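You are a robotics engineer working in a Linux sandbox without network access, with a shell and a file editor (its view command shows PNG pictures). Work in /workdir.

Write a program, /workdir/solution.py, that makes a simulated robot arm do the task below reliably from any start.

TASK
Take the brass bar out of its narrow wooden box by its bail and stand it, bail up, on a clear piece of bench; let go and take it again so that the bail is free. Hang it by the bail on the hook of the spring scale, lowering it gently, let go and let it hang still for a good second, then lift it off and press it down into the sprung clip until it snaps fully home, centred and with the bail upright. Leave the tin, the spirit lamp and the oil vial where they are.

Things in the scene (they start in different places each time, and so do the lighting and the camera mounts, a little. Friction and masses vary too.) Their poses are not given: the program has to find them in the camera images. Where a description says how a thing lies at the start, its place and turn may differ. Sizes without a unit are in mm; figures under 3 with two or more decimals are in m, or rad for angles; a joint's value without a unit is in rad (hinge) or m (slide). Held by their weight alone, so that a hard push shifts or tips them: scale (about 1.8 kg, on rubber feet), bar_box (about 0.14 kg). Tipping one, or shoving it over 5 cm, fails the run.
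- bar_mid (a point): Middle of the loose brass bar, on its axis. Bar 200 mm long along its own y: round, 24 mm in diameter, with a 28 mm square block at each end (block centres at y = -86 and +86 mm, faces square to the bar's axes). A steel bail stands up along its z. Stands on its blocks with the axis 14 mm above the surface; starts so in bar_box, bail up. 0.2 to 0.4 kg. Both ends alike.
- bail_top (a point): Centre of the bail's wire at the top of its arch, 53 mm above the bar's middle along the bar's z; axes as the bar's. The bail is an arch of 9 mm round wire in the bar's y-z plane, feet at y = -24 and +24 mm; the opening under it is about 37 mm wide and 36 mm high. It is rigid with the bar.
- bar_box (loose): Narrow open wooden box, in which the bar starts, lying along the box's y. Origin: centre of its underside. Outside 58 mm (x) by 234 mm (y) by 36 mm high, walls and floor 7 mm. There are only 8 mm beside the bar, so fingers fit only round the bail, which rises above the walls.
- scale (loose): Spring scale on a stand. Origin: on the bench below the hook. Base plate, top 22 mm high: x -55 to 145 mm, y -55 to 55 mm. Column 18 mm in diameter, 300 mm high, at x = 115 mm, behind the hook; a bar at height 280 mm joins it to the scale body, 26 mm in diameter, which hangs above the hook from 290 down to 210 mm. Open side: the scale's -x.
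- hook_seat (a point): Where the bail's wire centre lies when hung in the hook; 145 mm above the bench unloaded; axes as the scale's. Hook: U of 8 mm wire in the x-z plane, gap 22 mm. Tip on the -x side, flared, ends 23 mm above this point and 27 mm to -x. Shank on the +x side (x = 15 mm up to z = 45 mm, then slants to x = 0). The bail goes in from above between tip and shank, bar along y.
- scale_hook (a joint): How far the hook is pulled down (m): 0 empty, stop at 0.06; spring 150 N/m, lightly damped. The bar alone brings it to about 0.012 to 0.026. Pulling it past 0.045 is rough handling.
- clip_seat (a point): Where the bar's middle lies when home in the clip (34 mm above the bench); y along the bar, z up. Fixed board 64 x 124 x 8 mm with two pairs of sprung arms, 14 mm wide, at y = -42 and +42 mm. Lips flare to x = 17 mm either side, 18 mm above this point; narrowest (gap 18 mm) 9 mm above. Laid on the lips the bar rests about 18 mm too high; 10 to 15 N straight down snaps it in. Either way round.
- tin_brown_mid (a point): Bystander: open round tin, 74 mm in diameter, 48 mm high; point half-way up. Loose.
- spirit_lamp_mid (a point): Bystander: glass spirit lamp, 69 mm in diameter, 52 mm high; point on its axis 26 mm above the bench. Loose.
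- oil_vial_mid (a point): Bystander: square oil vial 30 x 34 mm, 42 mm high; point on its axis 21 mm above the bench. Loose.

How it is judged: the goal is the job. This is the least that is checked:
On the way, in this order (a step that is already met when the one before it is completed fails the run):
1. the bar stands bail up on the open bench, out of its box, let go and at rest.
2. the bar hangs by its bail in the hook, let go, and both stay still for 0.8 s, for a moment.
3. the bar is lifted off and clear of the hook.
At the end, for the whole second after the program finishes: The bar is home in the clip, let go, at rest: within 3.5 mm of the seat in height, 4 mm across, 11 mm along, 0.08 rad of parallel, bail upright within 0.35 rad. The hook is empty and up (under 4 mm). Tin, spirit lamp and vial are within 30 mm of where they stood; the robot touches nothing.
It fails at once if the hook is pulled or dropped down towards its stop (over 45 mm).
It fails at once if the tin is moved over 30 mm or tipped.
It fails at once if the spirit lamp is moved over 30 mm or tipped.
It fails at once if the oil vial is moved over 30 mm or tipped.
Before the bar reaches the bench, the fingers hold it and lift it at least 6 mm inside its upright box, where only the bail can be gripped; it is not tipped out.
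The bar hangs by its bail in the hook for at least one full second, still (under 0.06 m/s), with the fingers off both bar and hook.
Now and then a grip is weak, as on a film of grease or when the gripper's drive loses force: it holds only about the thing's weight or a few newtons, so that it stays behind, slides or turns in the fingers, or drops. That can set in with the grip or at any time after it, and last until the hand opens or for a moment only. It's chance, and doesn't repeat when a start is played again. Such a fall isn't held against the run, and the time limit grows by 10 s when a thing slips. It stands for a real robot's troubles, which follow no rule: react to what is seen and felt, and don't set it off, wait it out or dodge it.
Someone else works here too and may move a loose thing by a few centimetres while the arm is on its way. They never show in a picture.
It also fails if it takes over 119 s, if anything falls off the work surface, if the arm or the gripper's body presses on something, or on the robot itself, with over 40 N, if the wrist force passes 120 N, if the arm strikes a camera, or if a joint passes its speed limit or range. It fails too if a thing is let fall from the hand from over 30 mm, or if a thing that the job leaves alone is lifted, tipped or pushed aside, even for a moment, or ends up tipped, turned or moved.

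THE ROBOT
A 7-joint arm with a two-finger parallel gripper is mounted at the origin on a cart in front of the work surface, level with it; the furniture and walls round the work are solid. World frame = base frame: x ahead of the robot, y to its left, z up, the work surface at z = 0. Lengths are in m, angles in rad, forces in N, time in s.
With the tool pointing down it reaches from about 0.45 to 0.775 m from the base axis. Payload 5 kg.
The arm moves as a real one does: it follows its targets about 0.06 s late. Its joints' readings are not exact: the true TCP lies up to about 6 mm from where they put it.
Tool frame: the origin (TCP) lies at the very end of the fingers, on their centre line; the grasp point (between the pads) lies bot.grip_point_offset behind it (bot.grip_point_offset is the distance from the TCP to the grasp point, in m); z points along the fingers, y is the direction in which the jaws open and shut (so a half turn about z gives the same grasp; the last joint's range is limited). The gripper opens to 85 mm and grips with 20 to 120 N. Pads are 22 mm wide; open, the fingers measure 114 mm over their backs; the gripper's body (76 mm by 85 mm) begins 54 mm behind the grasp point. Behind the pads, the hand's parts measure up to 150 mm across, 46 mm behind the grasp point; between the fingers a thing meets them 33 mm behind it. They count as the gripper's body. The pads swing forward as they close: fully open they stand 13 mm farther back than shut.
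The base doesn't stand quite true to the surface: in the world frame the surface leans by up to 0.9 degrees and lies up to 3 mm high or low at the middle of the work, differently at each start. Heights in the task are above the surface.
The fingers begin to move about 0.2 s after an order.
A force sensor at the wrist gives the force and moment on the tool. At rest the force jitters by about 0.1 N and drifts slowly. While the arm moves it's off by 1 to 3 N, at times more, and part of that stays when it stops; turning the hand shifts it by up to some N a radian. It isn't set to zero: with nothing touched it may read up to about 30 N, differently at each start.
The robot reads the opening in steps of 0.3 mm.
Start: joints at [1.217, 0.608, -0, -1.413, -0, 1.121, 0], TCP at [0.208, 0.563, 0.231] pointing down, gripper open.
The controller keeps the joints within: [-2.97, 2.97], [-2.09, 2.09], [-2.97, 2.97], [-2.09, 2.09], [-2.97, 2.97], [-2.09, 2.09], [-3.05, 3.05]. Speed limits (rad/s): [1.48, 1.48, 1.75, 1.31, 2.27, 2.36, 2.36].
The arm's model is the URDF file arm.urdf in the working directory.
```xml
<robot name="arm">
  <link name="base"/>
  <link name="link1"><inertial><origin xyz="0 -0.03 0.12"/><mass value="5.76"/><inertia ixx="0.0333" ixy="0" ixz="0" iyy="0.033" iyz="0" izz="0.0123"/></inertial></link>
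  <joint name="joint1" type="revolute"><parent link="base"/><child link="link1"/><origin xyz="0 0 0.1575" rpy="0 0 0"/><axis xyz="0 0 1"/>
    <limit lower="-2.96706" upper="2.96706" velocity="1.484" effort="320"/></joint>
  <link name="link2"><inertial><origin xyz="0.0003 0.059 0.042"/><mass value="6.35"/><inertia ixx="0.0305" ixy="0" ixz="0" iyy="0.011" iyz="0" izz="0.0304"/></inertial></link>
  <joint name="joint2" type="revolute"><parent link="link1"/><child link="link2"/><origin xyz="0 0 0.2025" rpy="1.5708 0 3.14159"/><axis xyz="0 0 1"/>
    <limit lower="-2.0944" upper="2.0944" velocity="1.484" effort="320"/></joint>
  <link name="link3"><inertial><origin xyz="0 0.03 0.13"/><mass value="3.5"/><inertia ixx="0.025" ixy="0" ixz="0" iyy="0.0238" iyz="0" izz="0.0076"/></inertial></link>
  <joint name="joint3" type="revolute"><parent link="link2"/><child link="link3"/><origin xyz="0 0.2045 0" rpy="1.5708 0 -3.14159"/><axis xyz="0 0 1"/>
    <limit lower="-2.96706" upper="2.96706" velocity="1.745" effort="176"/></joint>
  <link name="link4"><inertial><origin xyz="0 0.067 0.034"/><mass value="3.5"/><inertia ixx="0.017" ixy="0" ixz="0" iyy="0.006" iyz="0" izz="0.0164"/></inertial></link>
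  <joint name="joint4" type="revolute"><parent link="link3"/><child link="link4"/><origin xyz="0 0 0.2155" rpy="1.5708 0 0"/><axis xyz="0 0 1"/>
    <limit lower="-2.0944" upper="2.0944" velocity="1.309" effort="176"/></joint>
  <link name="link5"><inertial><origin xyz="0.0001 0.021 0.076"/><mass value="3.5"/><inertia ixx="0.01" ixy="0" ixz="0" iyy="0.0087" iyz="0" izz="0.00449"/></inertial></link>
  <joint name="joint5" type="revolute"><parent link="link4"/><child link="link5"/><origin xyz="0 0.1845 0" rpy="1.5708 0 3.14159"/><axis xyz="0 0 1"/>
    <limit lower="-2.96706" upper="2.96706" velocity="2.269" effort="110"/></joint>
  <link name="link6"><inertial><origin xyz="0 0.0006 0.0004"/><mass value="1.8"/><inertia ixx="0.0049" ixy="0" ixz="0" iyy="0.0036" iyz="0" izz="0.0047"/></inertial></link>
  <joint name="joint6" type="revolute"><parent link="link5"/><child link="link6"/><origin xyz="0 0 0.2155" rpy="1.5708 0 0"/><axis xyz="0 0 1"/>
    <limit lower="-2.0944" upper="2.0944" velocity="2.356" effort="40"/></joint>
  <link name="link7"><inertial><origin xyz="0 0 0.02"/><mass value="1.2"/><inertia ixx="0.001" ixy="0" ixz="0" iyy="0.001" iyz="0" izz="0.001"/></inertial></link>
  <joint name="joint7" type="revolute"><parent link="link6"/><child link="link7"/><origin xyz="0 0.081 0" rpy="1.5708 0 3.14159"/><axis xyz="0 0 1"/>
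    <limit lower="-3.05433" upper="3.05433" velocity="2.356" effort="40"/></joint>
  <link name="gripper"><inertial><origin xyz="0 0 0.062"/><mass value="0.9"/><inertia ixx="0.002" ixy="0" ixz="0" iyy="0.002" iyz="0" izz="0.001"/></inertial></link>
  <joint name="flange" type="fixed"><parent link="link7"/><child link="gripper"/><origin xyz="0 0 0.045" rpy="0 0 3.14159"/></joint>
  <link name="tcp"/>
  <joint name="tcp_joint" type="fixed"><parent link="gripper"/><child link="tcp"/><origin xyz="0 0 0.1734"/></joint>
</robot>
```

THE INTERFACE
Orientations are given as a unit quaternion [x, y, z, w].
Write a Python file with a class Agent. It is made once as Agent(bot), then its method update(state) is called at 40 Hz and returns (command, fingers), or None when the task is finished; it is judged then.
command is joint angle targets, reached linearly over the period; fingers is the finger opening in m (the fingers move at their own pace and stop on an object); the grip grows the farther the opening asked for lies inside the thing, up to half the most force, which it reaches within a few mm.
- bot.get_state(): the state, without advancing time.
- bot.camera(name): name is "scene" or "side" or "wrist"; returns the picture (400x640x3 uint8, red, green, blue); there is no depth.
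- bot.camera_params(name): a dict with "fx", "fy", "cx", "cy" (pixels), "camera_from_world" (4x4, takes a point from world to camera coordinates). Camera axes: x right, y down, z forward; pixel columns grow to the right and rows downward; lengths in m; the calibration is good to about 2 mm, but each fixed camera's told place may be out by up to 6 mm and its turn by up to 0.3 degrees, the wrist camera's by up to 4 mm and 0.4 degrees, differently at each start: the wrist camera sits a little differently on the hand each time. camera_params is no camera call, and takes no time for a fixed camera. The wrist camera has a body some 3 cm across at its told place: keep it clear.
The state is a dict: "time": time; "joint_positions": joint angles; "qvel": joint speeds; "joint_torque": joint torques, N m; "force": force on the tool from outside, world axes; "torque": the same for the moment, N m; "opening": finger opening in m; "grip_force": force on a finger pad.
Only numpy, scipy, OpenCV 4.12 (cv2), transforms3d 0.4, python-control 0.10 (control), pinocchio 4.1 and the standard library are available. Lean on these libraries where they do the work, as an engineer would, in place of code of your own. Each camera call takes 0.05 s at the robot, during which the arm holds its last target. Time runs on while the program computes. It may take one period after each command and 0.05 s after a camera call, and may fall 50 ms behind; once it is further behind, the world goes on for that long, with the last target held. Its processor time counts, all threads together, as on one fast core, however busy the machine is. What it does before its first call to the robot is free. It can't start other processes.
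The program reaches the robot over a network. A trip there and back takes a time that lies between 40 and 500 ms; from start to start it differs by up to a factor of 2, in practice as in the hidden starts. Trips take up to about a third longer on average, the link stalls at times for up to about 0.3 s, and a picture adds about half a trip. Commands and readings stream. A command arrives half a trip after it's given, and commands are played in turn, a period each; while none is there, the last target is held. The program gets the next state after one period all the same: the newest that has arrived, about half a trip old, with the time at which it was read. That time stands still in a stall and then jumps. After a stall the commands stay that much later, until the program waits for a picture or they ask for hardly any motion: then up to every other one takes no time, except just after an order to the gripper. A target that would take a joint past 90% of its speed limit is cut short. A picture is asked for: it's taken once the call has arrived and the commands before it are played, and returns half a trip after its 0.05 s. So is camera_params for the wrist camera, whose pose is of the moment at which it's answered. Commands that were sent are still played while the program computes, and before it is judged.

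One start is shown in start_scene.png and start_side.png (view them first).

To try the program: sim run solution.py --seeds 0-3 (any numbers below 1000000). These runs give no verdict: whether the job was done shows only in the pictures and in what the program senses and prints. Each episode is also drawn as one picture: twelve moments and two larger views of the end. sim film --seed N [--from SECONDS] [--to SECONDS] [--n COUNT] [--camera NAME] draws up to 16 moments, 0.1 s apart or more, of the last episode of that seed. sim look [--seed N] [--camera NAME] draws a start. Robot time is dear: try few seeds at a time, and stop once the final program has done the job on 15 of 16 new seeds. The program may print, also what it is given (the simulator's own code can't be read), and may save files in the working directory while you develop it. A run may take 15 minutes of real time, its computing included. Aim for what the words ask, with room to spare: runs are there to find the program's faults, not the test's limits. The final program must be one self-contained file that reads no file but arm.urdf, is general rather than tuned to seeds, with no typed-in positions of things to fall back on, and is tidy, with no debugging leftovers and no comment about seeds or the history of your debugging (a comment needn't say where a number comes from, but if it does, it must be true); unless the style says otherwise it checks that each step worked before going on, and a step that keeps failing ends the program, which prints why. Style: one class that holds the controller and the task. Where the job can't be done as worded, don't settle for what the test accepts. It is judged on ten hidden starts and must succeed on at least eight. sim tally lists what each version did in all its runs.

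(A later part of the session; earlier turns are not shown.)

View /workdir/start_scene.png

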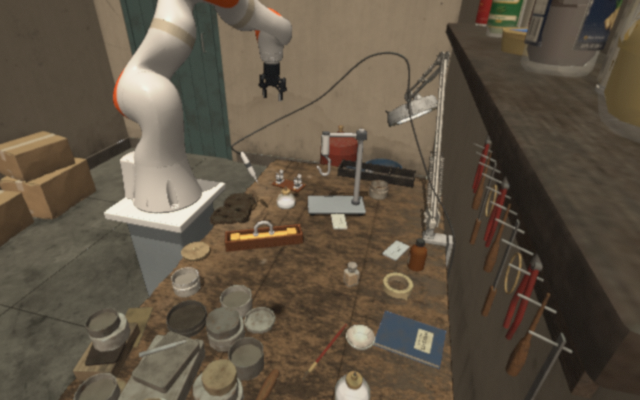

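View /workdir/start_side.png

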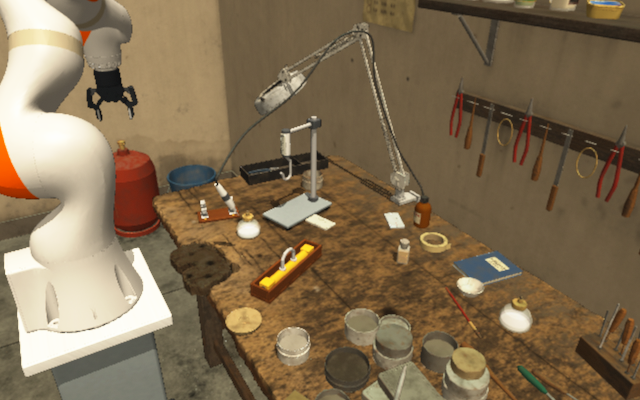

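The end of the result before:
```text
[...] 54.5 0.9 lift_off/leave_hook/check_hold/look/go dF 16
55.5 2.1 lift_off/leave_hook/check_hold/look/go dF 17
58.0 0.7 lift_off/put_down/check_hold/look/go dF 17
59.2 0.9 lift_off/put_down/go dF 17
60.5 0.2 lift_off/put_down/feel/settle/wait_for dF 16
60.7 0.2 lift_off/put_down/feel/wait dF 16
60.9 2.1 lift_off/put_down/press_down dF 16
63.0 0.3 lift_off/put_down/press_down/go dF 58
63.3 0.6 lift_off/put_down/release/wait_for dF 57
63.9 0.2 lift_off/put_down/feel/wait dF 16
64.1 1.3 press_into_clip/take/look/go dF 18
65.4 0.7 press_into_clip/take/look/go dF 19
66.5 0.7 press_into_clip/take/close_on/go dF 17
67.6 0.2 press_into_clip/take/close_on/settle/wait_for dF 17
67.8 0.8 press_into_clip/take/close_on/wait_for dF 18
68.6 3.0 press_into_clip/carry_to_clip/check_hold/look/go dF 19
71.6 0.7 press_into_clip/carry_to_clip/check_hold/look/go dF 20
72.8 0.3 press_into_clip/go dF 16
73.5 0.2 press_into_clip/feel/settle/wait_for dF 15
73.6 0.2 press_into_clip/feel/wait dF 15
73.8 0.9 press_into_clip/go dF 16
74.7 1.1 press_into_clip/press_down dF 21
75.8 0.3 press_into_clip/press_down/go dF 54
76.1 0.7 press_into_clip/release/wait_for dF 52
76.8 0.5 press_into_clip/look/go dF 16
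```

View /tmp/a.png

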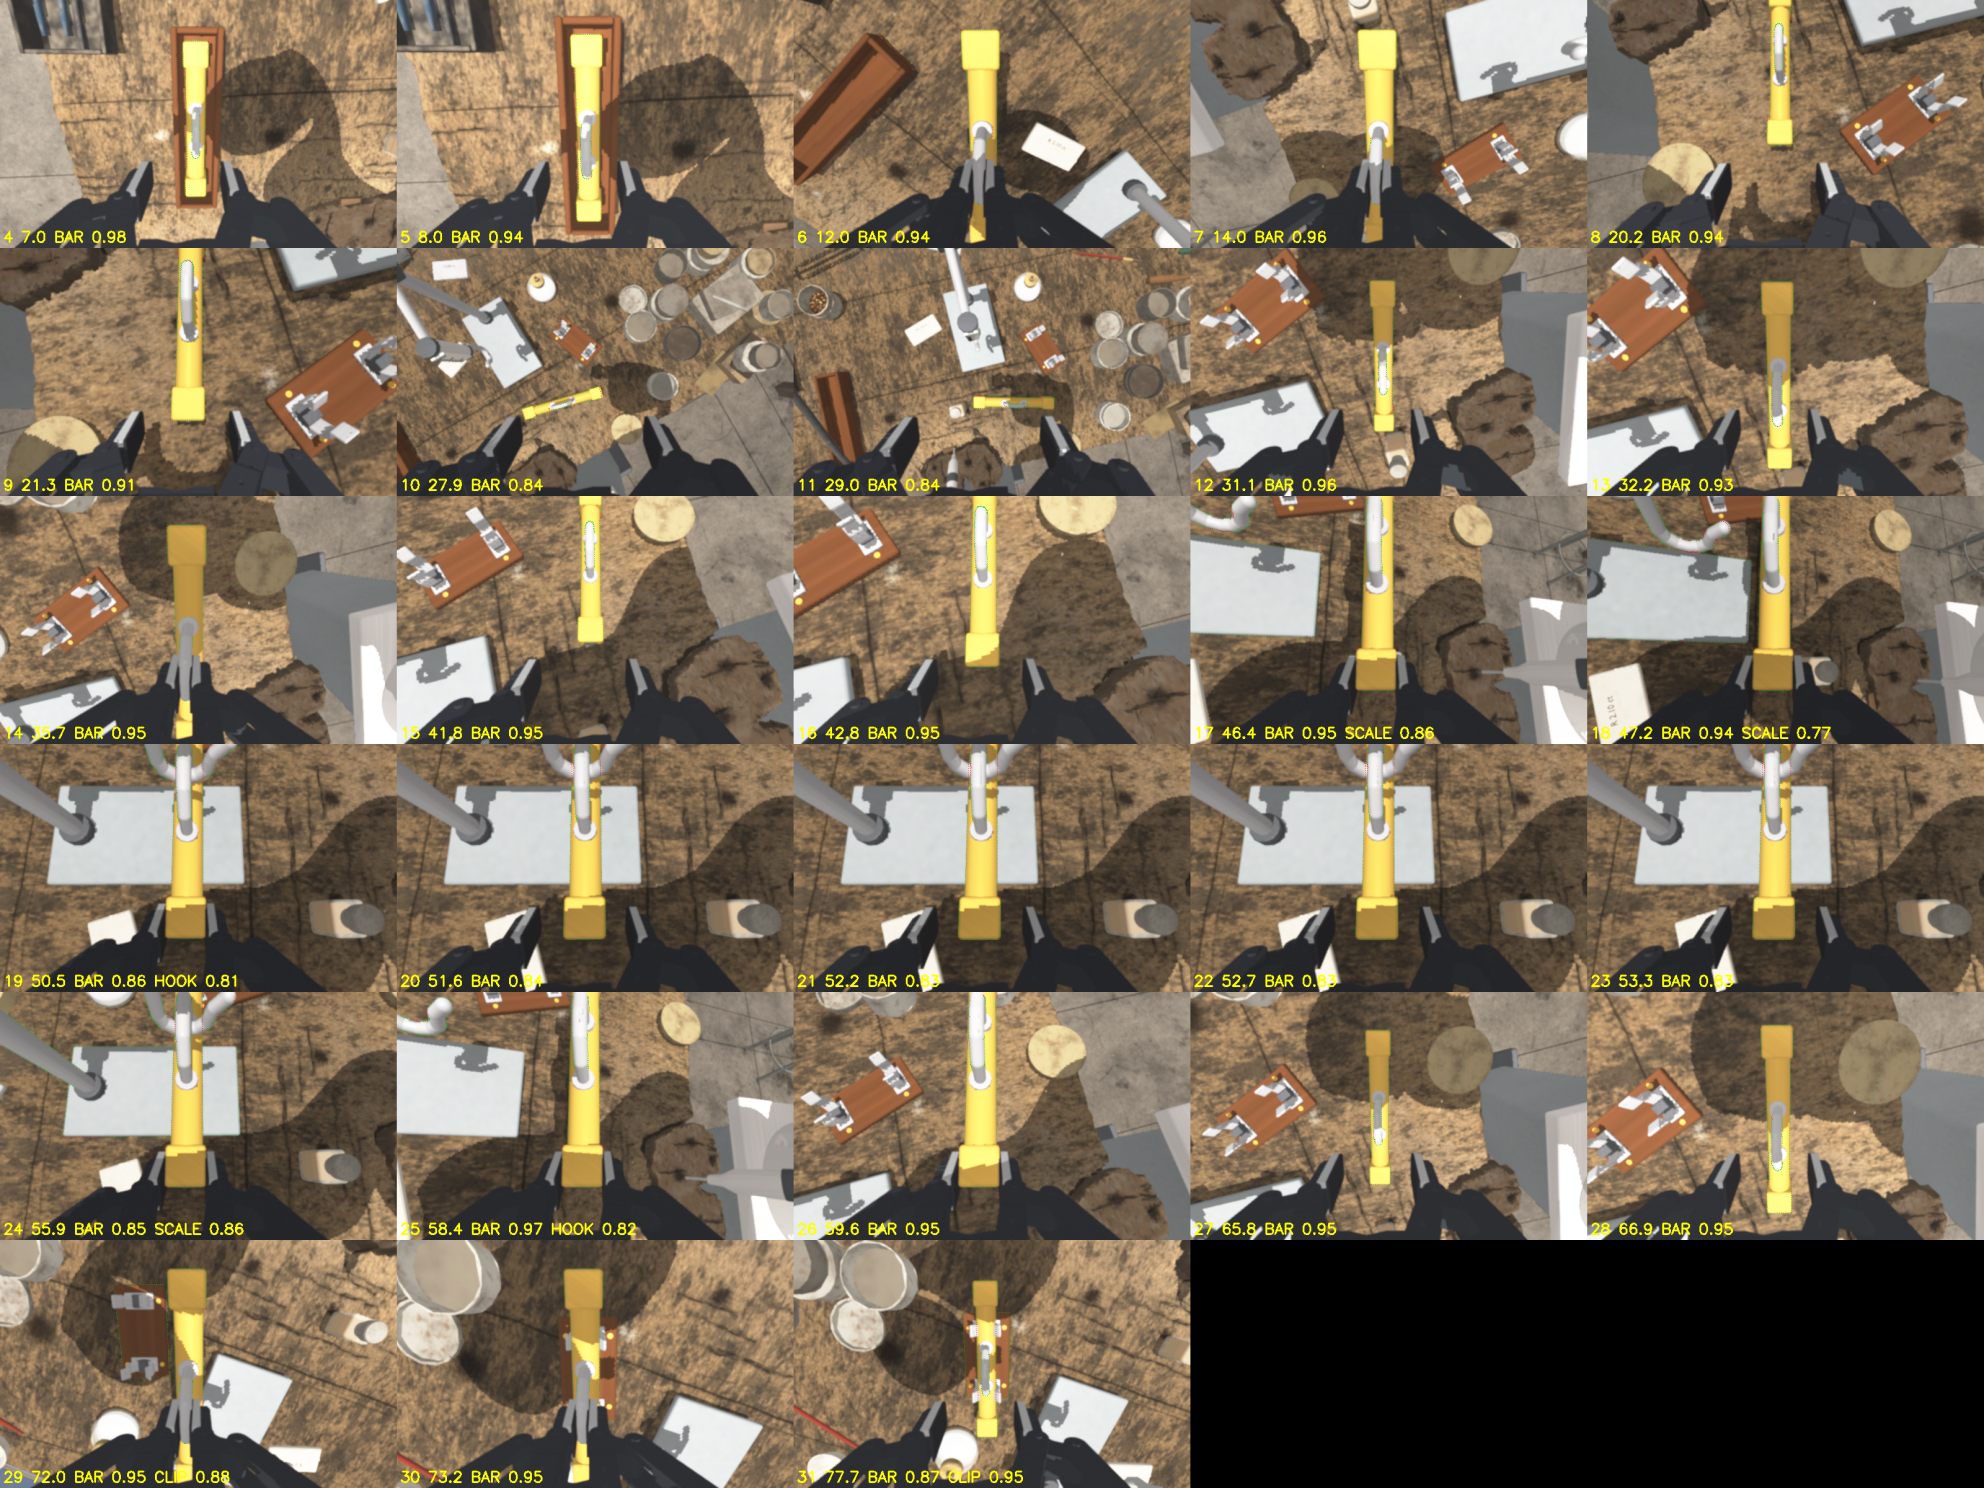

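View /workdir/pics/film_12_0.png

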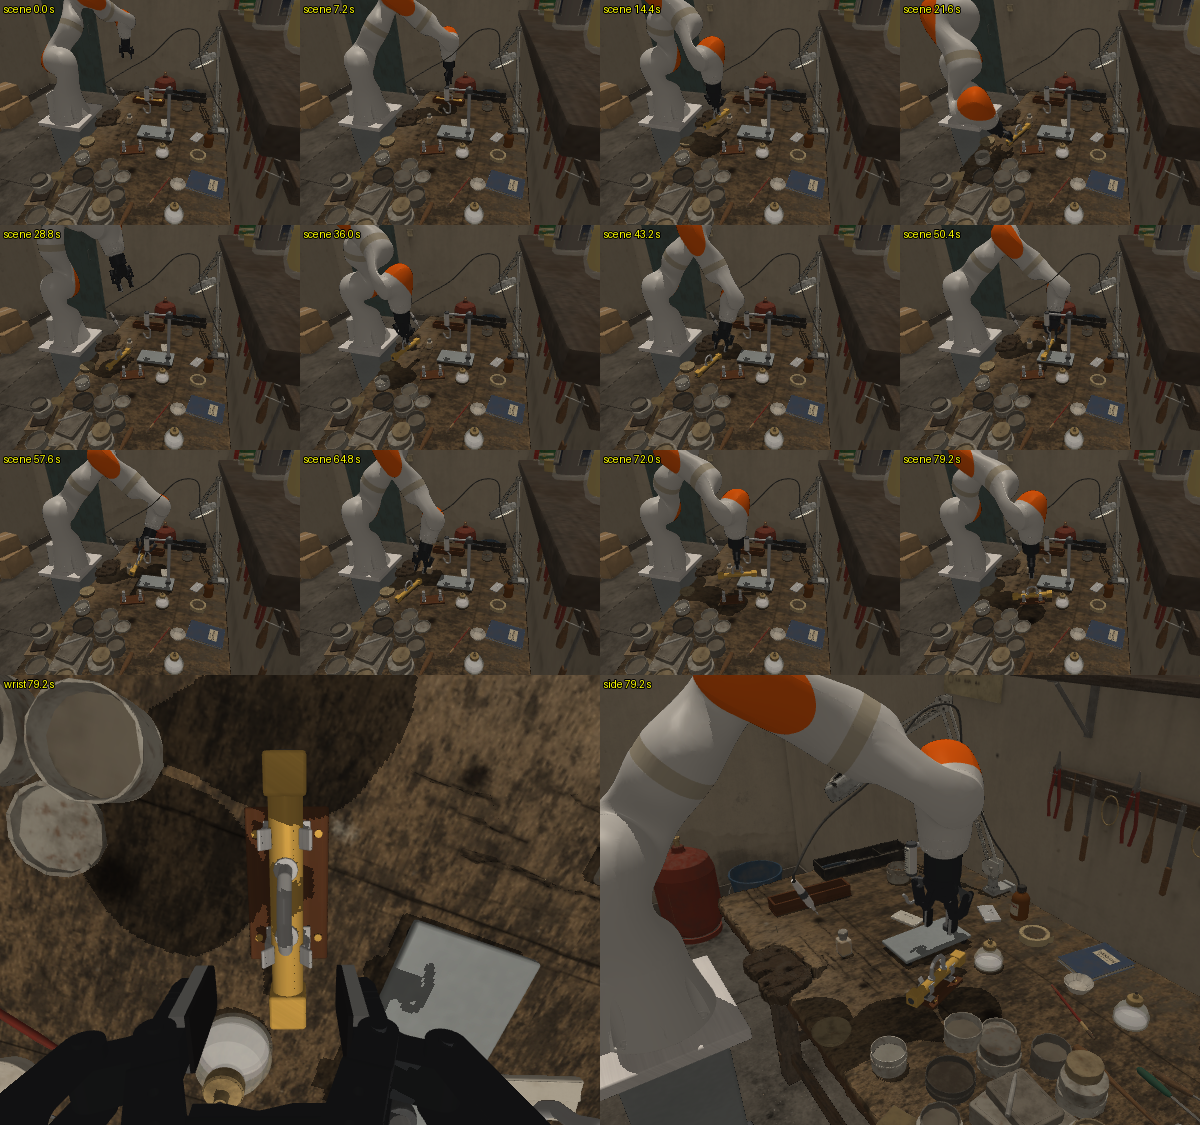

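```bash
cd /workdir; python dev/show.py trace r18427279 17.2 19.2 2; echo; python dev/show.py trace r18427279 22 24.8 2;echo; python dev/show.py trace r18427279 43.6 56 5; echo; python dev/show.py trace r18427279 73.8 77 2
```

```text
17.23 [ 423.5 -169.1   52. ] 50.5 [  4.2   9.6 -17.1] [-0.22  0.14  0.1 ] 7.0 58 stand_on_bench/put_down/press_down
17.27 [ 423.5 -169.1   51.8] 50.2 [  4.2   9.9 -16.6] [-0.22  0.12  0.1 ] 7.0 59 stand_on_bench/put_down/press_down
17.32 [ 423.6 -169.1   51.5] 50.0 [  4.    9.9 -16.6] [-0.22  0.12  0.09] 7.0 59 stand_on_bench/put_down/press_down
17.38 [ 423.5 -169.1   51.3] 49.7 [  4.3   9.8 -16. ] [-0.22  0.11  0.09] 7.0 59 stand_on_bench/put_down/press_down
17.43 [ 423.6 -169.1   51.1] 49.5 [  4.    9.9 -16.1] [-0.22  0.08  0.09] 7.0 59 stand_on_bench/put_down/press_down
17.48 [ 423.6 -169.1   50.8] 49.2 [  4.3  10.1 -15.8] [-0.21  0.06  0.1 ] 7.0 59 stand_on_bench/put_down/press_down
17.52 [ 423.6 -169.1   50.6] 48.9 [  4.1  10.3 -15.3] [-0.21  0.05  0.1 ] 7.0 59 stand_on_bench/put_down/press_down
17.57 [ 423.6 -169.1   50.2] 48.6 [  3.9  10.2 -15. ] [-0.21  0.04  0.1 ] 7.0 59 stand_on_bench/put_down/press_down
17.62 [ 423.6 -169.1   50. ] 48.5 [ 3.9 10.4 -8.9] [-0.12  0.12  0.09] 7.0 60 stand_on_bench/put_down/press_down/go
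17.68 [ 423.7 -169.1   49.9] 48.6 [ 1.6 11.   3.2] [0.36 0.24 0.1 ] 7.0 61 stand_on_bench/put_down/press_down/go
17.73 [ 423.8 -169.1   49.8] 49.2 [-0.1 11.7 14.5] [0.76 0.39 0.11] 7.0 62 stand_on_bench/put_down/press_down/go
17.77 [ 423.9 -169.1   49.7] 49.9 [-1.6 12.4 26.9] [1.15 0.54 0.1 ] 7.0 64 stand_on_bench/put_down/press_down/go
17.82 [ 424.  -169.2   49.6] 50.1 [-3.1 12.8 38.7] [1.56 0.7  0.11] 7.0 65 stand_on_bench/put_down/press_down/go
17.87 [ 424.1 -169.2   49.5] 50.1 [-4.8 13.6 50. ] [1.93 0.85 0.12] 7.0 66 stand_on_bench/put_down/press_down/go
17.93 [ 424.2 -169.2   49.5] 50.1 [-5.4 14.  52. ] [2.06 0.89 0.11] 7.0 66 stand_on_bench/put_down/release/wait_for
17.97 [ 424.1 -169.2   49.6] 50.1 [-4.2 13.4 41.9] [1.74 0.77 0.11] 7.0 65 stand_on_bench/put_down/release/wait_for
18.03 [ 424.  -169.2   49.9] 50.1 [ 1.1 11.1 -0.2] [0.45 0.23 0.1 ] 7.0 60 stand_on_bench/put_down/release/wait_for
18.07 [ 423.8 -169.2   50.1] 50.1 [  4.2   9.4 -15.1] [-0.21 -0.13  0.1 ] 7.0 59 stand_on_bench/put_down/release/wait_for
18.12 [ 423.7 -169.2   50.2] 50.1 [  4.1   9.4 -15.5] [-0.26 -0.11  0.08] 7.0 59 stand_on_bench/put_down/release/wait_for
18.18 [ 423.6 -169.1   50.2] 50.1 [  4.4   9.6 -15.4] [-0.27 -0.05  0.08] 7.0 59 stand_on_bench/put_down/release/wait_for
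18.23 [ 423.6 -169.1   50.1] 50.1 [  4.2   9.4 -15.1] [-0.27 -0.03  0.08] 7.0 59 stand_on_bench/put_down/release/wait_for
18.27 [ 423.6 -169.1   50.1] 50.1 [  4.2   9.8 -15.2] [-0.28 -0.03  0.07] 7.0 59 stand_on_bench/put_down/release/wait_for
18.32 [ 423.6 -169.1   50.1] 50.1 [  4.4   9.5 -15.1] [-0.27 -0.02  0.08] 7.0 59 stand_on_bench/put_down/release/wait_for
18.38 [ 423.6 -169.1   50.1] 50.1 [  4.1   9.8 -15.8] [-0.25  0.12  0.09] 8.4 13 stand_on_bench/put_down/release/wait_for
18.43 [ 423.6 -169.1   50.1] 50.1 [  4.    9.7 -15. ] [-0.22  0.23  0.1 ] 15.2 0 stand_on_bench/put_down/release/wait_for
18.48 [ 423.6 -169.1   50.1] 50.1 [  4.2   9.6 -15.2] [-0.23  0.22  0.1 ] 22.8 0 stand_on_bench/put_down/release/wait_for
18.53 [ 423.6 -169.1   50.1] 50.1 [  4.1   9.6 -15.2] [-0.22  0.22  0.1 ] 31.5 0 stand_on_bench/put_down/release/wait_for
18.57 [ 423.6 -169.1   50.1] 50.1 [  4.    9.7 -15.1] [-0.22  0.23  0.09] 36.5 0 stand_on_bench/put_down/release/wait_for
18.62 [ 423.6 -169.1   50.1] 50.1 [  3.9   9.5 -15. ] [-0.22  0.22  0.1 ] 43.8 0 stand_on_bench/put_down/feel/wait
18.68 [ 423.6 -169.1   50.1] 50.1 [  4.2   9.6 -15.2] [-0.22  0.23  0.09] 49.7 0 stand_on_bench/put_down/feel/wait
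18.73 [ 423.6 -169.1   50.1] 50.1 [  4.    9.7 -15.3] [-0.22  0.23  0.1 ] 50.0 0 stand_on_bench/put_down/feel/wait
18.77 [ 423.6 -169.1   50.1] 50.1 [  3.9   9.6 -15.5] [-0.22  0.22  0.09] 50.0 0 stand_on_bench/put_down/feel/wait
18.82 [ 423.6 -169.1   50.1] 50.1 [  4.2   9.4 -15.3] [-0.23  0.22  0.09] 50.0 0 hang/take/look/go
18.88 [ 423.6 -169.1   50.1] 50.8 [  4.    9.5 -15.4] [-0.22  0.23  0.09] 50.0 0 hang/take/look/go
18.93 [ 423.6 -169.1   50.1] 55.1 [  4.    9.6 -15.2] [-0.22  0.22  0.1 ] 50.0 0 hang/take/look/go
18.98 [ 423.6 -169.1   50.1] 65.4 [  4.1   9.6 -15.3] [-0.22  0.22  0.09] 50.0 0 hang/take/look/go
19.02 [ 423.6 -169.1   50.1] 80.5 [  4.1   9.5 -15.4] [-0.23  0.22  0.09] 50.0 0 hang/take/look/go
19.07 [ 423.6 -169.1   50.1] 94.9 [  4.1   9.4 -15.3] [-0.22  0.22  0.09] 50.0 0 hang/take/look/go
19.12 [ 423.6 -169.1   50.1] 102.9 [  4.1   9.3 -15.4] [-0.22  0.22  0.1 ] 50.0 0 hang/take/look/go
19.18 [ 423.5 -169.1   51.2] 104.0 [  3.6   9.4 -17.6] [-0.24  0.22  0.1 ] 50.0 0 hang/take/look/go

22.02 [ 402.3 -253.9   17.2] 11.7 [  4.    9.5 -12.1] [-0.21 -0.51  0.02] 62.1 0 hang/take/close_on/settle/wait_for
22.07 [ 402.6 -252.4   14.2] 11.7 [  4.5   9.2 -11.6] [-0.21 -0.51  0.03] 62.1 0 hang/take/close_on/settle/wait_for
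22.12 [ 402.8 -251.4   12.4] 11.7 [  4.4   9.  -12.5] [-0.21 -0.51  0.02] 62.1 0 hang/take/close_on/settle/wait_for
22.18 [ 402.8 -251.1   11.7] 11.7 [  3.8   9.1 -11.9] [-0.2  -0.5   0.03] 62.1 0 hang/take/close_on/wait_for
22.22 [ 402.9 -251.1   11.7] 11.7 [  4.    8.8 -11.5] [-0.22 -0.5   0.03] 62.1 0 hang/take/close_on/wait_for
22.27 [ 402.9 -251.2   11.7] 11.7 [  3.8   8.8 -11.5] [-0.21 -0.51  0.03] 62.1 0 hang/take/close_on/wait_for
22.32 [ 402.9 -251.2   11.7] 11.7 [  3.9   9.1 -11.3] [-0.2  -0.51  0.02] 62.1 0 hang/take/close_on/wait_for
22.38 [ 402.9 -251.3   11.7] 11.7 [  4.1   9.  -11.5] [-0.2  -0.5   0.03] 62.1 0 hang/take/close_on/wait_for
22.42 [ 402.9 -251.3   11.7] 11.7 [  3.9   8.9 -11.4] [-0.21 -0.5   0.02] 62.1 0 hang/take/close_on/wait_for
22.47 [ 402.9 -251.3   11.7] 11.7 [  3.8   8.9 -11.7] [-0.21 -0.5   0.02] 62.1 0 hang/take/close_on/wait_for
22.52 [ 402.9 -251.2   11.7] 11.7 [  3.8   9.2 -11.5] [-0.21 -0.5   0.02] 62.1 0 hang/take/close_on/wait_for
22.56 [ 402.9 -251.2   11.7] 11.7 [  4.    8.8 -11.5] [-0.21 -0.5   0.02] 62.1 0 hang/take/close_on/wait_for
22.62 [ 402.9 -251.2   11.7] 11.7 [  4.1   8.9 -11.6] [-0.21 -0.5   0.02] 56.2 0 hang/take/close_on/wait_for
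22.67 [ 402.9 -251.3   11.7] 11.7 [  3.7   8.8 -11.6] [-0.21 -0.51  0.02] 50.0 0 hang/take/close_on/wait_for
22.71 [ 402.9 -251.3   11.7] 11.7 [  4.2   9.1 -11.5] [-0.21 -0.51  0.02] 43.8 0 hang/take/close_on/wait_for
22.77 [ 402.9 -251.2   11.7] 11.7 [  3.9   8.9 -11.5] [-0.21 -0.51  0.03] 35.1 0 hang/take/close_on/wait_for
22.82 [ 402.9 -251.2   11.8] 11.7 [ 2.8  9.2 15.6] [-0.05  1.98  0.08] 26.7 56 hang/take/close_on/wait_for
22.87 [ 403.  -251.3   11.9] 11.7 [ 3.7  8.6 -4.5] [-0.15  0.05  0.02] 26.7 59 hang/take/close_on/wait_for
22.93 [ 403.  -251.2   11.9] 11.7 [ 3.6  8.7 -4.3] [-0.19  0.12  0.02] 26.7 59 hang/check_hold/look/go
22.97 [ 403.  -251.2   11.9] 11.8 [ 3.3  8.4 -4.5] [-0.19  0.13  0.03] 26.7 59 hang/check_hold/look/go
23.02 [ 403.  -251.2   11.9] 12.1 [ 3.8  8.6 -5.6] [-0.31  0.    0.05] 26.7 59 hang/check_hold/look/go
23.07 [ 403.  -251.2   11.9] 13.0 [ 3.5  8.5 -5.3] [-0.28  0.06  0.07] 26.7 59 hang/check_hold/look/go
23.11 [ 403.  -251.3   11.8] 14.6 [  4.3   8.9 -11.8] [-0.34 -0.53  0.04] 27.8 12 hang/check_hold/look/go
23.17 [ 402.9 -251.3   11.8] 16.8 [  4.4   9.  -10.9] [-0.37 -0.43  0.04] 27.8 7 hang/check_hold/look/go
23.23 [ 402.9 -251.3   11.8] 19.5 [  4.2   9.2 -11.2] [-0.37 -0.44  0.03] 27.8 7 hang/check_hold/look/go
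23.27 [ 402.9 -251.3   11.8] 23.3 [  4.3   8.9 -12.3] [-0.34 -0.56  0.04] 27.8 7 hang/check_hold/look/go
23.32 [ 402.9 -251.3   12.2] 29.0 [  4.2   9.  -12.6] [-0.35 -0.57  0.04] 27.8 7 hang/check_hold/look/go
23.37 [ 402.9 -251.2   12.9] 36.6 [  4.6   9.4 -12.3] [-0.34 -0.56  0.04] 27.8 7 hang/check_hold/look/go
23.43 [ 402.9 -251.2   14.7] 45.9 [  4.4   9.2 -12.3] [-0.33 -0.56  0.03] 27.8 6 hang/check_hold/look/go
23.47 [ 402.9 -251.2   16.5] 55.8 [  3.9   8.2 -12.7] [-0.3  -0.55  0.04] 27.8 6 hang/check_hold/look/go
23.52 [ 402.9 -251.2   19.2] 65.8 [  3.9  10.3 -13.2] [-0.31 -0.56  0.03] 27.8 5 hang/check_hold/look/go
23.57 [ 402.9 -251.2   23.7] 75.8 [  5.3   9.  -13.7] [-0.3  -0.58  0.02] 27.8 4 hang/check_hold/look/go
23.62 [ 402.8 -251.1   28.2] 85.8 [  4.6   9.2 -13.8] [-0.23 -0.59  0.02] 27.5 5 hang/check_hold/look/go
23.68 [ 402.9 -251.2   37. ] 94.7 [  1.1   9.2 -13.3] [-0.21 -0.55  0.03] 22.2 0 hang/check_hold/look/go
23.72 [ 402.9 -251.2   44.6] 99.6 [  2.8   9.2 -11. ] [-0.21 -0.53  0.03] 15.5 0 hang/check_hold/look/go
23.77 [ 403.  -251.3   56.2] 100.6 [  4.1  10.4 -10.3] [-0.22 -0.51  0.02] 5.9 0 recover/settle/wait_for
23.82 [ 403.  -251.3   64.5] 100.6 [  5.9   8.7 -11.7] [-0.21 -0.5   0.02] 0.6 0 recover/settle/wait_for
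23.87 [ 403.1 -251.4   74.6] 100.6 [  3.9   9.2 -11.6] [-0.21 -0.5   0.02] 0.0 0 recover/settle/wait_for
23.92 [ 403.1 -251.3   84.6] 100.6 [  4.4   7.6 -12.3] [-0.2  -0.5   0.02] 0.0 0 recover/settle/wait_for
23.96 [ 403.1 -251.4   92.2] 100.6 [ 5.8  8.5 -8.9] [-0.22 -0.44  0.02] 0.0 0 recover/settle/wait_for
24.02 [ 403.3 -251.4   99.1] 100.6 [ 3.5  9.6 -9. ] [-0.22 -0.43  0.02] 0.0 0 recover/settle/wait_for
24.07 [ 403.3 -251.4  100.9] 100.6 [  4.1   9.3 -11.4] [-0.22 -0.49  0.02] 0.0 0 recover/release/wait_for
24.11 [ 403.2 -251.3  100.9] 100.6 [  4.2   9.3 -11.6] [-0.21 -0.5   0.02] 0.0 0 recover/release/wait_for
24.18 [ 403.1 -251.2  100.7] 100.6 [  4.    9.1 -11.8] [-0.21 -0.51  0.02] 0.0 0 recover/release/wait_for
24.22 [ 403.1 -251.2  100.6] 100.6 [  4.2   9.1 -11.5] [-0.22 -0.52  0.02] 0.0 0 recover/release/wait_for
24.27 [ 403.1 -251.1  100.6] 100.6 [  4.    9.  -11.7] [-0.21 -0.51  0.03] 0.0 0 recover/release/wait_for
24.31 [ 403.1 -251.2  100.6] 100.6 [  3.9   8.8 -11.9] [-0.22 -0.51  0.02] 0.0 0 recover/release/wait_for
24.37 [ 403.1 -251.2  100.6] 100.6 [  4.    9.2 -11.8] [-0.22 -0.51  0.02] 0.0 0 recover/release/wait_for
24.42 [ 403.1 -251.2  100.6] 100.6 [  4.    9.  -11.8] [-0.22 -0.52  0.02] 0.0 0 recover/release/wait_for
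24.47 [ 403.1 -251.2  100.6] 100.6 [  4.1   8.9 -11.7] [-0.22 -0.51  0.02] 0.0 0 recover/release/wait_for
24.52 [ 403.1 -251.1  100.6] 100.6 [  4.1   8.9 -11.7] [-0.22 -0.51  0.02] 5.9 0 recover/release/wait_for
24.56 [ 403.  -251.2  100.6] 100.6 [  4.    8.9 -11.8] [-0.22 -0.51  0.02] 11.0 0 recover/release/wait_for
24.62 [ 403.1 -251.2  100.6] 100.6 [  4.    9.1 -11.8] [-0.22 -0.51  0.03] 19.7 0 recover/release/wait_for
24.67 [ 403.1 -251.2  100.6] 100.6 [  4.    8.9 -11.8] [-0.22 -0.51  0.02] 27.0 0 recover/release/wait_for
24.72 [ 403.1 -251.2  100.6] 100.6 [  4.    8.8 -11.8] [-0.22 -0.5   0.02] 34.6 0 recover/release/wait_for
24.77 [ 403.1 -251.2  100.6] 100.6 [  4.1   8.8 -11.8] [-0.22 -0.51  0.02] 41.9 0 recover/release/wait_for

43.68 [ 411.4 -147.3   11.7] 11.4 [  2.6  -6.5 -12.1] [ 0.03 -0.6  -0.02] 62.1 0 hang/take/close_on/settle/wait_for
43.80 [ 411.4 -147.5   11.4] 11.4 [  2.6  -5.7 -11.2] [ 0.02 -0.61 -0.02] 62.1 0 hang/take/close_on/wait_for
43.88 [ 411.4 -147.4   11.4] 11.4 [  2.9  -6.1 -11.4] [ 0.03 -0.61 -0.02] 62.1 0 hang/take/close_on/wait_for
44.07 [ 411.4 -147.4   11.4] 11.4 [  2.8  -5.8 -11.5] [ 0.02 -0.6  -0.02] 62.1 0 hang/take/close_on/wait_for
44.18 [ 411.4 -147.4   11.4] 11.4 [  2.8  -6.  -11.7] [ 0.02 -0.61 -0.01] 57.3 0 hang/take/close_on/wait_for
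44.31 [ 411.4 -147.4   11.4] 11.4 [  2.8  -5.8 -11.4] [ 0.03 -0.61 -0.01] 38.8 0 hang/take/close_on/wait_for
44.42 [ 411.4 -147.6   11.6] 11.4 [ 1.7 -4.9 -4.3] [-0.35 -0.07 -0.01] 26.7 59 hang/take/close_on/wait_for
44.56 [ 411.4 -147.6   11.6] 11.4 [ 2.2 -5.2 -2.9] [-0.19  0.14 -0.  ] 26.7 59 hang/check_hold/look/go
44.68 [ 411.4 -147.6   11.6] 13.4 [ 2.2 -5.3 -2.9] [-0.18  0.15  0.01] 26.7 59 hang/check_hold/look/go
44.81 [ 411.4 -147.6   11.6] 19.2 [ 2.2 -5.3 -3.1] [-0.18  0.13  0.01] 26.7 59 hang/check_hold/look/go
44.93 [ 411.4 -147.4   12.1] 32.3 [  3.   -5.4 -14.5] [ 0.01 -0.89 -0.02] 26.7 59 hang/check_hold/look/go
45.06 [ 411.4 -147.3   16.1] 55.5 [  2.4  -6.9 -14.5] [ 0.02 -1.22 -0.01] 26.7 59 hang/check_hold/look/go
45.18 [ 411.4 -147.4   24.9] 80.5 [  2.9  -6.3 -16.1] [-0.   -1.26  0.  ] 26.7 59 hang/check_hold/look/go
45.31 [ 411.5 -147.5   44.3] 104.1 [  2.7  -4.9 -16.3] [ 0.01 -1.2  -0.01] 26.7 59 hang/check_hold/look/go
45.43 [ 411.7 -147.5   69.2] 117.2 [  2.2  -7.1 -15.2] [ 0.03 -1.16 -0.01] 26.7 59 hang/check_hold/look/go
45.56 [ 412.  -147.4   91.1] 121.0 [  1.5  -8.1 -18.6] [-0.04 -1.34  0.01] 26.7 59 hang/check_hold/look/go
45.69 [ 417.2 -141.5  111.3] 123.6 [ -2.4 -10.1 -12.2] [-0.12 -0.85  0.01] 26.7 59 hang/check_hold/look/go
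45.81 [ 435.4 -117.6  119.2] 125.1 [  3.2  -9.2 -12.6] [ 0.25 -1.   -0.03] 26.7 59 hang/check_hold/look/go
45.93 [455.7 -79.2 122. ] 125.2 [  4.   -6.3 -15.2] [ 0.52 -1.12 -0.06] 26.7 59 hang/check_hold/look/go
46.43 [472.2 -26.3 125.1] 125.2 [  5.7  -5.8 -14.9] [ 0.71 -1.08 -0.07] 26.7 59 hang/check_hold/look/go
46.56 [472.2 -26.2 125.1] 125.5 [  5.9  -6.1 -14.9] [ 0.7  -1.09 -0.08] 26.7 59 hang/check_hold/look/go
46.69 [472.2 -26.3 125.1] 126.0 [  5.1  -5.7 -14.8] [ 0.67 -1.09 -0.07] 26.7 59 hang/check_hold/look/go
46.81 [481.8 -27.3 125.2] 126.0 [ -1.9  -4.  -14.4] [ 0.3  -1.24 -0.03] 26.7 59 hang/check_hold/look/go
47.38 [514.8 -33.1 125.9] 126.0 [  5.5  -5.6 -15.1] [ 0.69 -1.04 -0.07] 26.7 59 hang/check_hold/look/go
47.51 [514.8 -33.1 125.8] 126.2 [  5.5  -5.8 -15. ] [ 0.71 -1.05 -0.07] 26.7 59 hang/check_hold/look/go
47.64 [514.8 -33.  125.9] 126.4 [  5.7  -5.9 -15.3] [ 0.69 -1.04 -0.07] 26.7 59 hang/check_hold/look/go
47.76 [515.9 -32.2 126. ] 126.4 [  5.1  -5.5 -15.1] [ 0.65 -1.06 -0.06] 26.7 59 hang/check_hold/look/go
47.88 [520.7 -31.2 126.2] 126.2 [  6.3  -4.1 -16. ] [ 0.68 -1.06 -0.07] 26.7 59 hang/check_hold/look/go
48.02 [528.5 -30.9 126.3] 124.6 [  5.6  -5.  -14.3] [ 0.7  -1.04 -0.07] 26.7 59 hang/check_hold/look/go
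48.13 [535.4 -30.9 126.3] 121.3 [  5.8  -6.1 -15. ] [ 0.69 -1.05 -0.07] 26.7 59 hang/check_hold/look/go
48.27 [543.3 -30.8 125.3] 116.8 [  5.5  -5.9 -14.4] [ 0.71 -1.03 -0.07] 26.7 59 hang/check_hold/look/go
48.38 [549.7 -30.7 122.8] 111.9 [  6.3  -5.6 -15.1] [ 0.7  -1.04 -0.07] 26.7 59 hang/check_hold/look/go
48.51 [555.9 -30.5 118.7] 106.7 [  5.3  -6.5 -14.1] [ 0.64 -1.07 -0.06] 26.7 59 hang/check_hold/look/go
48.63 [561.7 -30.5 114. ] 101.4 [  6.2  -7.6 -14.4] [ 0.57 -1.08 -0.06] 26.7 59 hang/check_hold/look/go
48.76 [567.2 -30.5 108.9] 96.9 [  5.7  -6.6 -15.6] [ 0.47 -1.1  -0.05] 26.7 59 hang/check_hold/look/go
48.88 [572.2 -30.4 104. ] 93.4 [  4.9  -6.3 -15. ] [ 0.29 -1.12 -0.04] 26.7 59 hang/check_hold/look/go
49.01 [577.4 -30.2  98.8] 90.3 [  5.6  -6.9 -14. ] [ 0.15 -1.12 -0.03] 26.7 59 hang/check_hold/look/go
49.13 [580.  -29.8  94.8] 87.1 [  4.4  -5.7 -13.9] [ 0.07 -1.13 -0.01] 26.7 59 hang/check_hold/look/go
49.26 [580.5 -29.7  91.6] 84.0 [  4.1  -5.6 -14.1] [ 0.02 -1.05  0.  ] 26.7 59 hang/check_hold/look/go
49.39 [580.5 -29.6  88.2] 80.9 [  4.5  -6.  -13.2] [-0.   -0.95  0.01] 26.7 59 hang/check_hold/look/go
49.50 [580.5 -29.6  85.5] 77.8 [  4.5  -6.3 -12.8] [-0.02 -0.88  0.03] 26.7 59 hang/check_hold/look/go
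49.63 [580.5 -29.5  82.2] 74.7 [  4.3  -5.6 -12.4] [-0.05 -0.79  0.04] 26.7 59 hang/check_hold/look/go
49.76 [580.5 -29.4  79.1] 72.1 [  4.2  -6.1 -12. ] [-0.07 -0.7   0.05] 26.7 60 hang/check_hold/look/go
49.88 [580.6 -29.4  76. ] 71.1 [  4.1  -5.8 -11.3] [-0.1  -0.62  0.06] 26.7 60 hang/check_hold/look/go
50.01 [580.6 -29.3  73.1] 71.0 [  4.4  -5.7 -11.4] [-0.1  -0.53  0.07] 26.7 60 hang/check_hold/look/go
50.52 [580.6 -29.3  71. ] 71.0 [  4.   -5.9 -11.1] [-0.15 -0.47  0.09] 26.7 60 hang/release/wait_for
50.64 [580.6 -29.3  71. ] 71.0 [  4.   -5.8 -11.2] [-0.16 -0.47  0.08] 26.7 60 hang/release/wait_for
50.73 [580.6 -29.3  71. ] 71.0 [  3.7  -5.9 -10.9] [-0.15 -0.47  0.09] 26.7 60 hang/release/wait_for
50.89 [580.6 -29.3  71. ] 71.0 [  4.   -5.9 -11.3] [-0.1  -0.56  0.06] 27.3 37 hang/release/wait_for
51.02 [580.6 -29.3  71. ] 71.0 [  4.9  -5.8 -11.5] [ 0.06 -0.57 -0.02] 45.0 0 hang/release/wait_for
51.14 [580.6 -29.2  71. ] 71.0 [  4.6  -5.6 -11.5] [ 0.06 -0.57 -0.01] 61.5 0 let_hang/wait
51.64 [580.6 -29.2  71. ] 71.0 [  5.   -6.1 -11.2] [ 0.05 -0.57 -0.01] 62.1 0 let_hang/wait
51.77 [580.6 -29.2  71. ] 71.0 [  4.8  -5.9 -11.4] [ 0.05 -0.58 -0.01] 62.1 0 let_hang/look
52.27 [580.6 -29.3  71. ] 71.0 [  4.8  -6.  -11.5] [ 0.05 -0.58 -0.01] 62.1 0 let_hang/wait
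52.77 [580.6 -29.2  71. ] 71.0 [  5.   -5.9 -11.5] [ 0.05 -0.58 -0.01] 62.1 0 let_hang/wait
52.91 [580.6 -29.3  71. ] 71.0 [  4.9  -6.  -11.6] [ 0.06 -0.58 -0.01] 62.1 0 lift_off/close_on/go
53.41 [580.6 -29.3  71. ] 72.0 [  5.   -5.8 -11.4] [ 0.06 -0.57 -0.01] 62.1 0 lift_off/close_on/go
53.53 [580.6 -29.3  71. ] 72.2 [  4.8  -6.  -11.6] [ 0.05 -0.58 -0.01] 62.1 0 lift_off/close_on/settle/wait_for
53.66 [580.4 -29.5  71.5] 72.2 [  5.5  -5.7 -11.9] [ 0.05 -0.57 -0.01] 62.1 0 lift_off/close_on/settle/wait_for
53.78 [580.  -29.5  72.2] 72.2 [  4.7  -5.9 -11.7] [ 0.03 -0.6  -0.02] 62.1 0 lift_off/close_on/wait_for
53.91 [580.  -29.6  72.2] 72.2 [  4.9  -5.9 -11.4] [ 0.04 -0.59 -0.02] 62.1 0 lift_off/close_on/wait_for
54.03 [580.  -29.6  72.2] 72.2 [  4.7  -5.9 -11.6] [ 0.03 -0.59 -0.01] 62.1 0 lift_off/close_on/wait_for
54.16 [580.  -29.6  72.2] 72.2 [  4.6  -5.8 -11.6] [ 0.02 -0.59 -0.01] 62.1 0 lift_off/close_on/wait_for
54.27 [580.  -29.6  72.2] 72.2 [  4.8  -6.1 -11.7] [ 0.03 -0.58 -0.01] 51.4 0 lift_off/close_on/wait_for
54.40 [580.  -29.6  72.2] 72.2 [  4.8  -6.1 -11.6] [ 0.03 -0.6  -0.01] 32.6 0 lift_off/close_on/wait_for
54.54 [580.  -29.6  72.2] 72.2 [  4.7  -5.9 -11.5] [ 0.02 -0.6  -0.  ] 26.7 62 lift_off/leave_hook/check_hold/look/go
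54.66 [580.  -29.6  72.2] 73.2 [  4.6  -5.6 -11.5] [ 0.02 -0.61 -0.01] 26.7 62 lift_off/leave_hook/check_hold/look/go
54.78 [580.  -29.6  72.2] 77.7 [  4.8  -5.8 -11.5] [ 0.03 -0.62 -0.01] 26.7 62 lift_off/leave_hook/check_hold/look/go
54.91 [580.  -29.6  72.4] 82.7 [  4.8  -5.9 -12.5] [ 0.03 -0.66 -0.01] 26.7 62 lift_off/leave_hook/check_hold/look/go
55.03 [580.  -29.7  75.4] 87.7 [  3.6  -4.6 -12.7] [-0.05 -0.81  0.04] 26.7 62 lift_off/leave_hook/check_hold/look/go
55.16 [580.1 -29.9  80.3] 92.6 [  4.3  -6.1 -13.2] [-0.06 -0.91  0.04] 26.7 62 lift_off/leave_hook/check_hold/look/go
55.27 [580.3 -30.1  85. ] 95.9 [  4.1  -5.6 -13.6] [-0.04 -0.99  0.02] 26.7 62 lift_off/leave_hook/check_hold/look/go
55.42 [580.4 -30.3  90.6] 96.1 [  4.8  -5.9 -13.7] [ 0.02 -1.08 -0.  ] 26.7 61 lift_off/leave_hook/check_hold/look/go
55.98 [580.6 -30.5  96. ] 96.1 [  4.8  -5.9 -14.6] [ 0.04 -1.12 -0.01] 26.7 61 lift_off/leave_hook/check_hold/look/go

73.83 [ 544.2 -272.7   88. ] 88.0 [ -3.2  -1.8 -15.1] [-0.18 -0.21  0.02] 7.0 59 press_into_clip/go
73.88 [ 544.1 -272.7   88. ] 87.9 [ -3.4  -1.9 -15.3] [-0.18 -0.22  0.02] 7.0 59 press_into_clip/go
73.92 [ 544.1 -272.8   88. ] 87.6 [ -3.3  -1.9 -15.4] [-0.18 -0.23  0.02] 7.0 59 press_into_clip/go
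73.97 [ 544.2 -272.7   88. ] 86.7 [ -3.6  -2.1 -15.4] [-0.18 -0.22  0.02] 7.0 59 press_into_clip/go
74.03 [ 544.1 -272.7   88. ] 85.4 [ -3.6  -2.  -15.4] [-0.18 -0.22  0.01] 7.0 59 press_into_clip/go
74.08 [ 544.1 -272.8   88. ] 83.9 [ -3.6  -2.  -15.5] [-0.17 -0.22  0.02] 7.0 59 press_into_clip/go
74.12 [ 544.1 -272.8   88. ] 82.4 [ -3.4  -1.9 -15.3] [-0.18 -0.22  0.02] 7.0 59 press_into_clip/go
74.18 [ 544.2 -272.8   87.9] 80.9 [ -4.2  -2.3 -13.7] [-0.15 -0.06  0.03] 7.0 59 press_into_clip/go
74.22 [ 544.2 -272.8   87.6] 79.4 [ -3.9  -2.5 -13.2] [-0.14 -0.11  0.02] 7.0 59 press_into_clip/go
74.28 [ 544.2 -272.8   86.7] 77.9 [ -4.3  -2.3 -13.3] [-0.14 -0.15  0.02] 7.0 59 press_into_clip/go
74.33 [ 544.3 -272.8   85.5] 76.4 [-2.9 -1.7 -9.9] [-0.16 -0.17  0.02] 7.0 59 press_into_clip/go
74.38 [ 544.3 -272.8   84. ] 74.9 [ -4.1  -2.9 -10.2] [-0.16  0.03  0.02] 7.0 59 press_into_clip/go
74.38 [ 544.3 -272.8   83.8] 73.5 [ -3.9  -3.  -10.2] [-0.17  0.02  0.02] 7.0 59 press_into_clip/go
74.38 [ 544.3 -272.8   83.8] 72.6 [ -3.9  -3.  -10.2] [-0.17  0.02  0.02] 7.0 59 press_into_clip/go
74.38 [ 544.3 -272.8   83.8] 72.1 [ -3.9  -3.  -10.2] [-0.17  0.02  0.02] 7.0 59 press_into_clip/go
74.58 [ 544.1 -272.8   78. ] 72.0 [ -3.6  -2.2 -15.8] [-0.1   0.07  0.01] 7.0 59 press_into_clip/go
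74.62 [ 544.  -272.8   77.8] 72.0 [ -3.5  -2.6 -15.8] [-0.09  0.07  0.01] 7.0 59 press_into_clip/go
74.67 [ 544.  -272.8   77.8] 72.0 [ -3.7  -2.4 -16.4] [-0.11  0.08  0.01] 7.0 59 press_into_clip/press_down
74.72 [ 544.1 -272.8   77.2] 72.0 [ -3.5  -2.1 -15. ] [-0.13  0.13  0.02] 7.0 59 press_into_clip/press_down
74.78 [ 544.1 -272.8   75.6] 72.0 [ -4.   -1.9 -18.2] [-0.11  0.12  0.01] 7.0 58 press_into_clip/press_down
74.83 [ 544.  -272.8   74. ] 72.0 [ -4.6  -2.4 -20.3] [-0.08  0.15  0.01] 7.0 58 press_into_clip/press_down
74.88 [ 543.9 -272.7   73. ] 71.8 [ -4.2  -2.5 -21.5] [-0.06  0.15  0.01] 7.0 58 press_into_clip/press_down
74.92 [ 543.8 -272.7   72.2] 71.1 [ -4.3  -2.7 -22.5] [-0.06  0.15  0.01] 7.0 58 press_into_clip/press_down
74.97 [ 543.8 -272.7   71.7] 70.6 [ -4.9  -2.4 -22.3] [-0.15  0.17 -0.  ] 7.0 58 press_into_clip/press_down
75.03 [ 543.8 -272.7   71.7] 70.5 [ -4.6  -2.4 -22.5] [-0.15  0.19 -0.  ] 7.0 58 press_into_clip/press_down
75.08 [ 543.8 -272.7   71.7] 70.5 [ -4.6  -2.3 -22.6] [-0.16  0.18 -0.01] 7.0 58 press_into_clip/press_down
75.12 [ 543.8 -272.7   71.7] 70.5 [ -4.8  -2.6 -22.9] [-0.15  0.17 -0.  ] 7.0 58 press_into_clip/press_down
75.18 [ 543.8 -272.7   71.4] 70.2 [ -5.1  -2.5 -20.5] [-0.19  0.21  0.  ] 7.0 58 press_into_clip/press_down
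75.22 [ 543.9 -272.7   70.9] 69.7 [ -4.4  -2.3 -20.1] [-0.16 -0.01  0.01] 7.0 58 press_into_clip/press_down
75.28 [ 543.9 -272.7   70.4] 69.2 [ -4.3  -2.2 -19.7] [-0.08 -0.06  0.02] 7.0 59 press_into_clip/press_down
75.33 [ 543.9 -272.7   70.3] 69.0 [ -4.3  -2.7 -19.2] [-0.12 -0.04  0.02] 7.0 59 press_into_clip/press_down
75.38 [ 543.9 -272.7   70.3] 69.0 [ -4.5  -2.5 -19.4] [-0.12 -0.04  0.02] 7.0 59 press_into_clip/press_down
75.42 [ 543.9 -272.7   70.3] 69.0 [ -4.7  -2.5 -18.9] [-0.14 -0.02  0.01] 7.0 59 press_into_clip/press_down
75.47 [ 544.  -272.8   70.1] 68.8 [ -4.8  -2.5 -18. ] [-0.11 -0.05  0.03] 7.0 59 press_into_clip/press_down
75.53 [ 544.  -272.8   69.7] 68.2 [ -4.9  -2.5 -15.7] [-0.12 -0.05  0.03] 7.0 59 press_into_clip/press_down
75.58 [ 544.1 -272.8   69.3] 67.5 [-5.3 -2.8 -6.1] [-0.19  0.12  0.02] 7.0 60 press_into_clip/press_down
75.62 [ 544.2 -272.9   69.3] 67.3 [-5.5 -2.9 -5.9] [-0.22  0.13  0.02] 7.0 60 press_into_clip/press_down
75.67 [ 544.2 -272.9   69.3] 67.3 [-5.7 -2.6 -6.6] [-0.23  0.1   0.02] 7.0 60 press_into_clip/press_down
75.72 [ 544.2 -272.9   69.3] 67.3 [-6.  -2.7 -5.9] [-0.24  0.17  0.03] 7.0 60 press_into_clip/press_down
75.78 [ 544.2 -273.    69.1] 67.0 [-6.3 -2.9 -3.3] [-0.23  0.25  0.01] 7.0 60 press_into_clip/press_down
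75.83 [ 544.4 -273.1   68.8] 67.0 [-8.9 -3.7 14.5] [-0.25  0.9   0.01] 7.0 63 press_into_clip/press_down/go
75.88 [ 544.5 -273.3   68.6] 67.4 [-10.9  -4.7  28.6] [-0.26  1.58  0.01] 7.0 64 press_into_clip/press_down/go
75.92 [ 544.6 -273.5   68.6] 68.3 [-11.5  -4.4  27.2] [-0.32  1.59 -0.  ] 7.0 64 press_into_clip/press_down/go
75.97 [ 544.7 -273.6   68.7] 69.0 [-11.3  -4.3  26. ] [-0.33  1.56 -0.  ] 7.0 64 press_into_clip/press_down/go
76.03 [ 544.6 -273.6   68.6] 69.1 [-11.8  -4.4  28.1] [-0.34  1.66 -0.  ] 7.0 64 press_into_clip/press_down/go
76.08 [ 544.7 -273.6   68.6] 69.1 [-12.4  -5.1  32.8] [-0.32  1.87 -0.  ] 7.0 65 press_into_clip/press_down/go
76.13 [ 544.7 -273.7   68.6] 69.1 [-12.   -4.9  28. ] [-0.26  1.69 -0.01] 7.0 64 press_into_clip/release/wait_for
76.18 [ 544.6 -273.6   68.8] 69.1 [-8.8 -4.1 10.9] [-0.23  0.94 -0.01] 7.0 62 press_into_clip/release/wait_for
76.22 [ 544.5 -273.3   69.1] 69.1 [-5.7 -2.4 -5.8] [-0.25  0.09  0.01] 7.0 60 press_into_clip/release/wait_for
76.27 [ 544.4 -273.    69.3] 69.1 [ -2.8  -1.5 -11.2] [-0.22 -0.5   0.02] 7.0 60 press_into_clip/release/wait_for
76.33 [ 544.4 -272.8   69.4] 69.1 [ -3.2  -1.9 -11.3] [-0.15 -0.47  0.03] 7.0 59 press_into_clip/release/wait_for
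76.38 [ 544.4 -272.8   69.3] 69.1 [ -3.5  -2.2 -10.9] [-0.14 -0.4   0.03] 7.0 60 press_into_clip/release/wait_for
76.43 [ 544.3 -272.8   69.3] 69.1 [ -3.4  -1.8 -10.3] [-0.15 -0.39  0.03] 7.0 60 press_into_clip/release/wait_for
76.47 [ 544.3 -272.8   69.3] 69.1 [ -3.4  -2.1 -10.3] [-0.14 -0.38  0.02] 7.0 60 press_into_clip/release/wait_for
76.53 [ 544.3 -272.8   69.3] 69.1 [ -3.3  -2.1 -10.7] [-0.14 -0.39  0.03] 7.0 60 press_into_clip/release/wait_for
76.58 [ 544.2 -272.8   69.2] 69.1 [ -4.   -2.5 -15.2] [-0.1   0.04  0.04] 11.8 0 press_into_clip/release/wait_for
76.62 [ 544.1 -272.8   69.1] 69.1 [ -4.1  -2.4 -15. ] [-0.09  0.03  0.03] 19.1 0 press_into_clip/release/wait_for
76.68 [ 544.1 -272.8   69.1] 69.1 [ -3.9  -2.4 -15. ] [-0.1   0.03  0.04] 27.8 0 press_into_clip/release/wait_for
76.72 [ 544.1 -272.8   69.1] 69.1 [ -3.9  -2.4 -15. ] [-0.1   0.03  0.04] 34.0 0 press_into_clip/release/wait_for
76.77 [ 544.1 -272.8   69.1] 69.1 [ -3.8  -2.4 -15.1] [-0.09  0.03  0.03] 40.2 0 press_into_clip/look/go
76.83 [ 544.1 -272.8   69.1] 70.4 [ -3.8  -2.4 -14.9] [-0.09  0.03  0.03] 48.6 0 press_into_clip/look/go
76.88 [ 544.1 -272.8   69.1] 77.2 [ -3.8  -2.4 -15.3] [-0.1   0.03  0.03] 50.0 0 press_into_clip/look/go
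76.93 [ 544.1 -272.8   69.1] 91.2 [ -3.7  -2.4 -15.1] [-0.09  0.03  0.03] 50.0 0 press_into_clip/look/go
76.97 [ 544.1 -272.8   69.1] 108.4 [ -3.6  -2.2 -15.1] [-0.09  0.03  0.04] 50.0 0 press_into_clip/look/go
```

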